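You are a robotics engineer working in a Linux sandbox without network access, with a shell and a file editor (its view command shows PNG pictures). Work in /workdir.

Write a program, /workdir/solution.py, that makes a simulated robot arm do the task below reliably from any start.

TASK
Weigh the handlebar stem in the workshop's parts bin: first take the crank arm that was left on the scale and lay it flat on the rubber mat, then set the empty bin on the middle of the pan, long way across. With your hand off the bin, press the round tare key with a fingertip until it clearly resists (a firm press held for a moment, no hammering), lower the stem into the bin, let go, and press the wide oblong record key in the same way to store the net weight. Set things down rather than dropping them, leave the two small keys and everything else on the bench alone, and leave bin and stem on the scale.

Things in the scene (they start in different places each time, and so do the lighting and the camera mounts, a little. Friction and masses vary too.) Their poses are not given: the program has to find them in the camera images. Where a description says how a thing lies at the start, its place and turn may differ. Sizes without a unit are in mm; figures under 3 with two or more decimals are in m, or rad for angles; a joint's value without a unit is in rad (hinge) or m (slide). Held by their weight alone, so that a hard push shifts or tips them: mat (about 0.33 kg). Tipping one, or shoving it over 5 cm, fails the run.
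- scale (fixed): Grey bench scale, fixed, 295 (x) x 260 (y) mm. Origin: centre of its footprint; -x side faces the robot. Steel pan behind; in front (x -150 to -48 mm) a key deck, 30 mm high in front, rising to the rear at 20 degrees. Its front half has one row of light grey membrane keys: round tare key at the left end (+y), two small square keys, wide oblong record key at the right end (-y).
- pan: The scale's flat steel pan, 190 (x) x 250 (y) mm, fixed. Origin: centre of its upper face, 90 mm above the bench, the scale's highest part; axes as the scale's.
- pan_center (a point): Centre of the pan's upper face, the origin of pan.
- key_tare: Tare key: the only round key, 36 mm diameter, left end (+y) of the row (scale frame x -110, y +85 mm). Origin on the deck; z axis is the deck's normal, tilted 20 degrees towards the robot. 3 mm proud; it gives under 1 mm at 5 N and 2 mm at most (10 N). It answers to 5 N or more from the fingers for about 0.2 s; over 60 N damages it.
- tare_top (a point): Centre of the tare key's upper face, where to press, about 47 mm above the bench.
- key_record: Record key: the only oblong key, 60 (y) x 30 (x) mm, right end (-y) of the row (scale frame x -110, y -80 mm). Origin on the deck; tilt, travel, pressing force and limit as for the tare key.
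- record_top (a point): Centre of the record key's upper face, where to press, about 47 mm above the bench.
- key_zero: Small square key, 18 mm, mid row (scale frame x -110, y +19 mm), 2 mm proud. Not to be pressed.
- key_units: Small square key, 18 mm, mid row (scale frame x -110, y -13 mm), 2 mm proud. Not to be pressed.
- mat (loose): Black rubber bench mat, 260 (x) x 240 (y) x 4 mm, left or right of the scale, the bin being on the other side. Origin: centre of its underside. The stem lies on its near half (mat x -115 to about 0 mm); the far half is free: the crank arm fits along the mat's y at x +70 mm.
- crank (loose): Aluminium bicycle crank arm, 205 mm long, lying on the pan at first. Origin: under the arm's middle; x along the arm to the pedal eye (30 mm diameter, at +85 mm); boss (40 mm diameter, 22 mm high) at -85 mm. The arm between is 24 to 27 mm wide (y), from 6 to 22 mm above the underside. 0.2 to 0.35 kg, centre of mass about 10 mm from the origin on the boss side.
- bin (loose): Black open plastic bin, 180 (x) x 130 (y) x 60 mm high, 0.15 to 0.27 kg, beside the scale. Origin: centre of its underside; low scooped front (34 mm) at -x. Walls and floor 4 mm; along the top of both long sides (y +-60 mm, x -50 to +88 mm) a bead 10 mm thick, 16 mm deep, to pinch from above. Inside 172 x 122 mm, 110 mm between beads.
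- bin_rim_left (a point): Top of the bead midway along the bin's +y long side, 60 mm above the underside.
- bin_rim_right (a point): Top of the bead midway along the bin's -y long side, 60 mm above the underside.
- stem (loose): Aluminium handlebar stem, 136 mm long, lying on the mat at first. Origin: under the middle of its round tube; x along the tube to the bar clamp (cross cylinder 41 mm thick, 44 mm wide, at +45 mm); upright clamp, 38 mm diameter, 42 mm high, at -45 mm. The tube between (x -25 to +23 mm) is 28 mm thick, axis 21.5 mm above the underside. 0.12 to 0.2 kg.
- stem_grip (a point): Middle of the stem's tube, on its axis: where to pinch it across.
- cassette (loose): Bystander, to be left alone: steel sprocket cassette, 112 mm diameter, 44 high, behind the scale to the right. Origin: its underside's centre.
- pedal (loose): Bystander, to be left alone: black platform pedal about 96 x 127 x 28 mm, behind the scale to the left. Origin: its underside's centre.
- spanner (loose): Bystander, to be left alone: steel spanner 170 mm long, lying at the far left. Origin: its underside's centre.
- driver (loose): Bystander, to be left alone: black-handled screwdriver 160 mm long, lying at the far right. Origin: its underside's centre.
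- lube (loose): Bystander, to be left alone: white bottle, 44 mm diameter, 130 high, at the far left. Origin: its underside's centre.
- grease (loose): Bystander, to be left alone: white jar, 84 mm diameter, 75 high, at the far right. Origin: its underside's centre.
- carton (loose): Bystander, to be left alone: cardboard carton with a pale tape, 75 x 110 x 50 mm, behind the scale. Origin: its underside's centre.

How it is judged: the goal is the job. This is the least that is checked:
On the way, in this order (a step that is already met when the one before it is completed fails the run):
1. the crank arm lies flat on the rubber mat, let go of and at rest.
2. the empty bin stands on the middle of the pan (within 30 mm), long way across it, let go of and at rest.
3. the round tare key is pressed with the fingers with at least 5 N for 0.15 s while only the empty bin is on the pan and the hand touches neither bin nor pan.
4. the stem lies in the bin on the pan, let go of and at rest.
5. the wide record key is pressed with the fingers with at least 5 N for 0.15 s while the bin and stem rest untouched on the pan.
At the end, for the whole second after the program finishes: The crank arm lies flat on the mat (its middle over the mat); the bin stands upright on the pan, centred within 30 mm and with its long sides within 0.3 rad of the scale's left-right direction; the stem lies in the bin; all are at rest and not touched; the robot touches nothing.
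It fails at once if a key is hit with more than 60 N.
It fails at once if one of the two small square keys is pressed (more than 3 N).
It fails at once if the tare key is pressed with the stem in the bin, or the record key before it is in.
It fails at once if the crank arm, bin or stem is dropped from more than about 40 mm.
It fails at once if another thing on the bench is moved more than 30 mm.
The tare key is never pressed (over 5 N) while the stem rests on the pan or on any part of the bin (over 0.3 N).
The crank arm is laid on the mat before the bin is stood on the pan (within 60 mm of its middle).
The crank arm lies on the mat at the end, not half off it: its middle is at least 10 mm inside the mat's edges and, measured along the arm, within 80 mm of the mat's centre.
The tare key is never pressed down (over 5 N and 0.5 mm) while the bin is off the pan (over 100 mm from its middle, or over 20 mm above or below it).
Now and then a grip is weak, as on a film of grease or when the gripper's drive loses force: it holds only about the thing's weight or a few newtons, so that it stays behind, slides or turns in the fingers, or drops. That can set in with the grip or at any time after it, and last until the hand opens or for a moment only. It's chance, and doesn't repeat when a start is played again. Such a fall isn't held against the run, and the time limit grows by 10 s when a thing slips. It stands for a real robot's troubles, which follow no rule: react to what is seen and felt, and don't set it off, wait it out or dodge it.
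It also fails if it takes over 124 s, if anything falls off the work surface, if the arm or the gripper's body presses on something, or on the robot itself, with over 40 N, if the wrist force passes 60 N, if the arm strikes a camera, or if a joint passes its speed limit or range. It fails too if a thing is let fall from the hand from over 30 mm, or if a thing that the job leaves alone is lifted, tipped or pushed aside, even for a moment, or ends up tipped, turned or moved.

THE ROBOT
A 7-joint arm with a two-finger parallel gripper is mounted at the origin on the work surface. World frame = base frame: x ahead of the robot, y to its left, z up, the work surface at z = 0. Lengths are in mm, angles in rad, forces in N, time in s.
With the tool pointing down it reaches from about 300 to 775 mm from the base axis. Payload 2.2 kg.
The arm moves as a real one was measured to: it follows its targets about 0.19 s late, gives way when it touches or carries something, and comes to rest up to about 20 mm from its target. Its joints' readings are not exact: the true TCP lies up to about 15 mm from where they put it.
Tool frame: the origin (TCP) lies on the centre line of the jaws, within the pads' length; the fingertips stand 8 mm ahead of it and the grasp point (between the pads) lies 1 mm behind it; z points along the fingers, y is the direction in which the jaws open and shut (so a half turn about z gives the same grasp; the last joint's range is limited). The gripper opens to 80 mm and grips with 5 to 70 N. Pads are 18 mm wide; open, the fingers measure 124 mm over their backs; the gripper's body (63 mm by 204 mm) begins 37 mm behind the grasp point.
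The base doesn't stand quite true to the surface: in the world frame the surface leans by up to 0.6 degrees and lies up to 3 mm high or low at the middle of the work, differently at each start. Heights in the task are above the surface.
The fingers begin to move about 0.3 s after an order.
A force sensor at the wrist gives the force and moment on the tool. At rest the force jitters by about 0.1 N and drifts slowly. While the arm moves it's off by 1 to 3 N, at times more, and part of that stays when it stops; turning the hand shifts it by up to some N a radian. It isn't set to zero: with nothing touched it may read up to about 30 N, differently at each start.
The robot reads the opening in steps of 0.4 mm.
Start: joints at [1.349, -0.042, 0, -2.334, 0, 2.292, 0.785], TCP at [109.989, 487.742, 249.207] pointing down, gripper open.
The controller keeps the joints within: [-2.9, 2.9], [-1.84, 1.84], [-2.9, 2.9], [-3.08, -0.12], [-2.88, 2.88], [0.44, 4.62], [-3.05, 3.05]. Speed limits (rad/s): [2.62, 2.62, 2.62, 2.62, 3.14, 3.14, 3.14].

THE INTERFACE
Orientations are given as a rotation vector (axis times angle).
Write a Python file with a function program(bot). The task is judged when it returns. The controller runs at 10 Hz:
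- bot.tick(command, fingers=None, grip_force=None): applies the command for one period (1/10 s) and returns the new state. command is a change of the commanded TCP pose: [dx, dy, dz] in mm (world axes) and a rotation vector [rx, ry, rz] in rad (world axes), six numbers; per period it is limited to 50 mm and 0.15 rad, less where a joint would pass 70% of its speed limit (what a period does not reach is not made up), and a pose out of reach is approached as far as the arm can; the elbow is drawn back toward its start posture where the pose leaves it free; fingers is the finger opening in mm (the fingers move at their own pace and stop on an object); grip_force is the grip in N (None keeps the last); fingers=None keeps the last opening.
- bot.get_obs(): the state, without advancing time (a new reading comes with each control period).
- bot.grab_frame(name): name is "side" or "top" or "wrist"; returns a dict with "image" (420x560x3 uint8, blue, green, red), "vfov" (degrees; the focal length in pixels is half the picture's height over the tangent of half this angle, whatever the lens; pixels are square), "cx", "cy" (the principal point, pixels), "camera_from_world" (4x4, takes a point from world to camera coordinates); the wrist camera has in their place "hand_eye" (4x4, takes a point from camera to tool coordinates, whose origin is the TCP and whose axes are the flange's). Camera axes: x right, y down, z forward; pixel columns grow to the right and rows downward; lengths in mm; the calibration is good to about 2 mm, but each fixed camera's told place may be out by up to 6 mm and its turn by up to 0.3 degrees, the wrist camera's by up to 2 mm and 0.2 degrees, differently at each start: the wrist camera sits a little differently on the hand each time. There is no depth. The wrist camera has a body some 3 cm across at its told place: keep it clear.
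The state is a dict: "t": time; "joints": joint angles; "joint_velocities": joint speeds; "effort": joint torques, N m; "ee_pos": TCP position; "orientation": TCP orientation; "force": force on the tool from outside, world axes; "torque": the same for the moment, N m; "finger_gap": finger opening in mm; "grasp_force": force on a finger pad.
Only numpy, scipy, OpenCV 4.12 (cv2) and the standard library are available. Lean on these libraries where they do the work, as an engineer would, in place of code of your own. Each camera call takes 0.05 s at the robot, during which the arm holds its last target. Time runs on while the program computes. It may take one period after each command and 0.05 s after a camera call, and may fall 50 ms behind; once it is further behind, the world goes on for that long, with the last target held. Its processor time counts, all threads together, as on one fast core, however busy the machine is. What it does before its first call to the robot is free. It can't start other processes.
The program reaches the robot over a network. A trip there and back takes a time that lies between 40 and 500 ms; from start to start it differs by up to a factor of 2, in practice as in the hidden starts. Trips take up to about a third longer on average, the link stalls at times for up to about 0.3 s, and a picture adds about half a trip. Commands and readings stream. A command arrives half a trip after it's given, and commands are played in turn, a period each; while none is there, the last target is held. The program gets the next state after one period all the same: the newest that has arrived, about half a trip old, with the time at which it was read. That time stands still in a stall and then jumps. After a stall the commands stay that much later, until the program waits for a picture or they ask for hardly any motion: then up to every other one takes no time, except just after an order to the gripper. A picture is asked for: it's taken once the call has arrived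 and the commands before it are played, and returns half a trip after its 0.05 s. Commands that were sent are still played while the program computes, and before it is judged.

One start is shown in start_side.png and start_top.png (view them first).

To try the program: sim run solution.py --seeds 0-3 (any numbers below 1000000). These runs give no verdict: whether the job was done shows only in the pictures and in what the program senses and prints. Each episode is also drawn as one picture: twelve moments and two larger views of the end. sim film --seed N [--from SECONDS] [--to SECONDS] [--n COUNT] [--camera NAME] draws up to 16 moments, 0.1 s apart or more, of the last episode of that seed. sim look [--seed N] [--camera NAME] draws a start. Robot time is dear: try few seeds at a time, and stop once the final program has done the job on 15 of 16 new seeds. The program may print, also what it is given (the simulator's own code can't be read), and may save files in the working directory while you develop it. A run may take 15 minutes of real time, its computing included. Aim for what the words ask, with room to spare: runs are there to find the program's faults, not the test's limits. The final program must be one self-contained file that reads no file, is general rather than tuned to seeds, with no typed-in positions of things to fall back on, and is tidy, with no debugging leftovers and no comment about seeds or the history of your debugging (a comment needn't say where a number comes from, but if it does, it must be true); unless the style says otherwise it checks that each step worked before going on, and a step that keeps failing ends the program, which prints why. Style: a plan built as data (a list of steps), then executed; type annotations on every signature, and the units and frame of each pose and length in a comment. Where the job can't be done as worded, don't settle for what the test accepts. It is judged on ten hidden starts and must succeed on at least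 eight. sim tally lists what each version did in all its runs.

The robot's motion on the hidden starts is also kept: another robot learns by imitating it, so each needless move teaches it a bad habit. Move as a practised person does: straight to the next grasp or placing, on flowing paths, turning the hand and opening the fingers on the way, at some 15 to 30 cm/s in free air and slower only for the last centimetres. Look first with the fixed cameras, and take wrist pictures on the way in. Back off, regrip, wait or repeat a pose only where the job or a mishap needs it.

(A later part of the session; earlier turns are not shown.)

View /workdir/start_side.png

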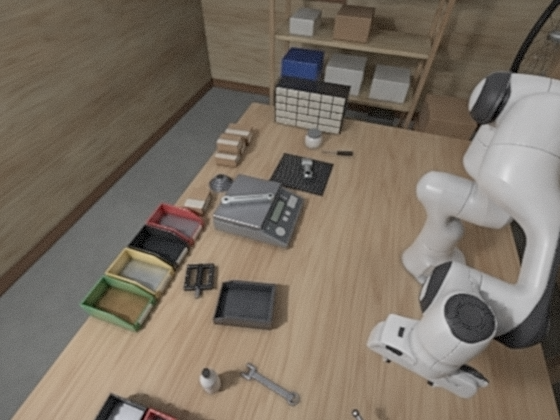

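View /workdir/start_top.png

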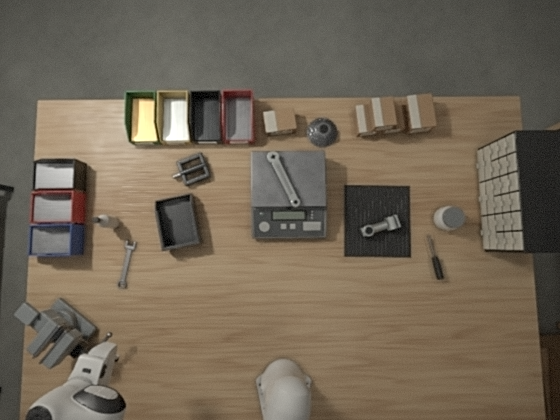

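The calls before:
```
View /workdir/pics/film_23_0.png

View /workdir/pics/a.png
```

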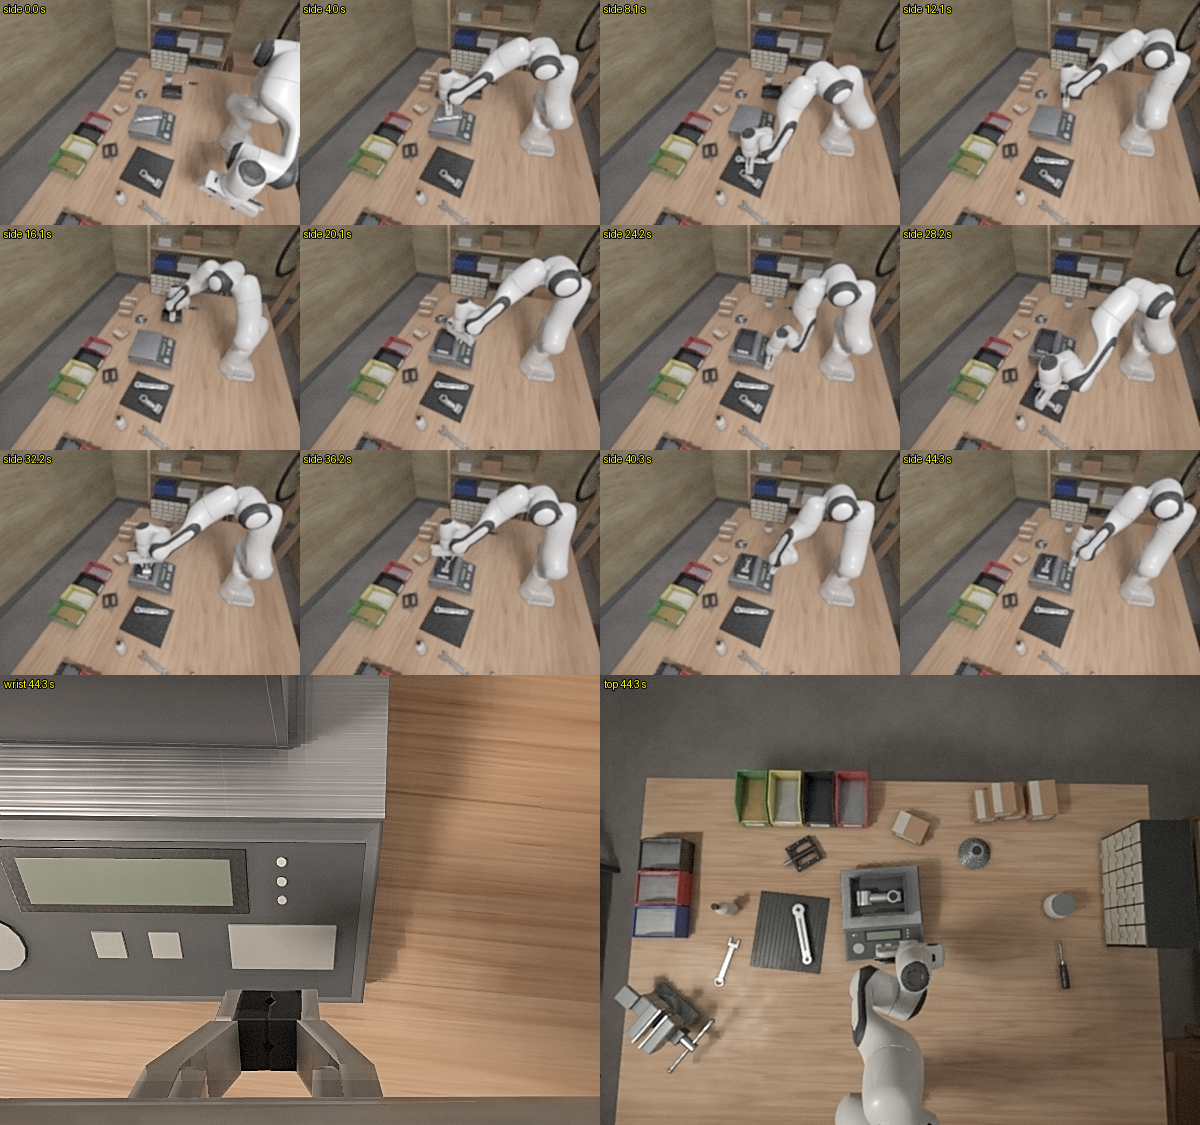

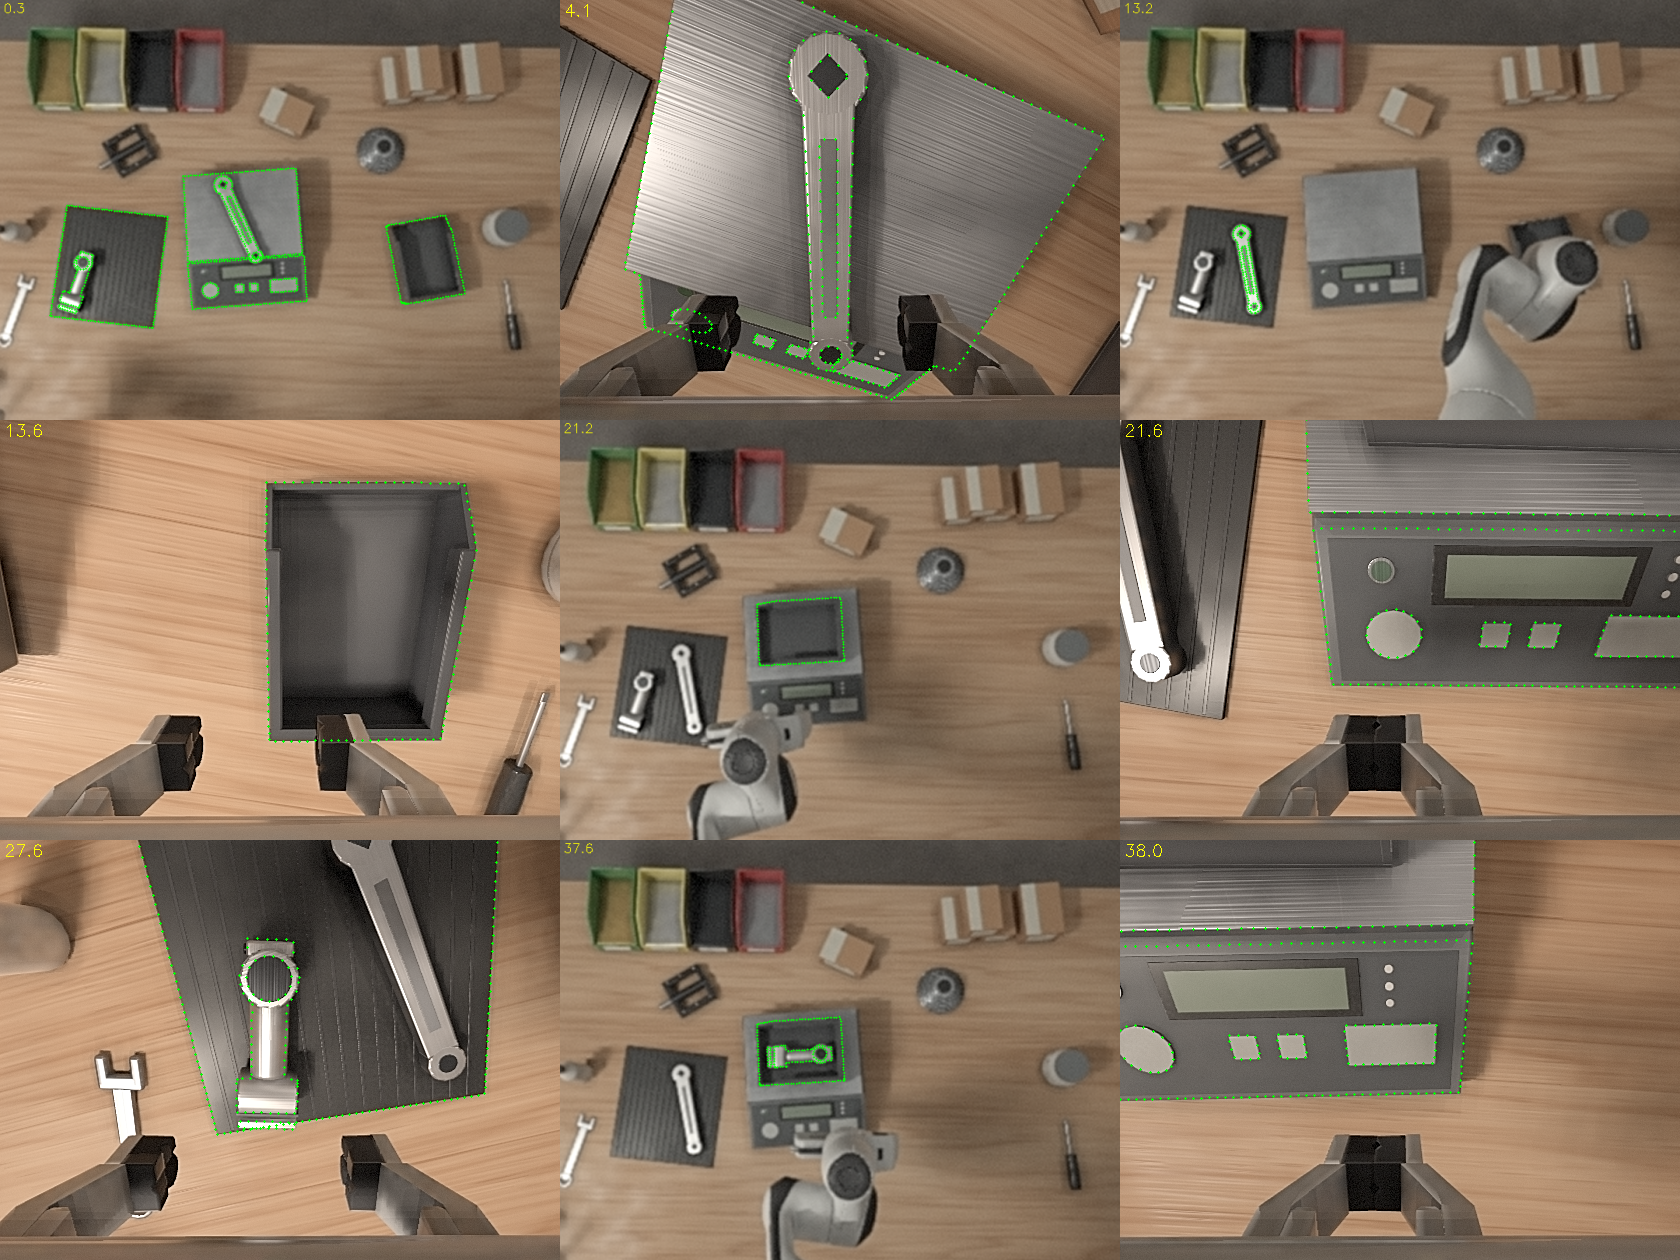

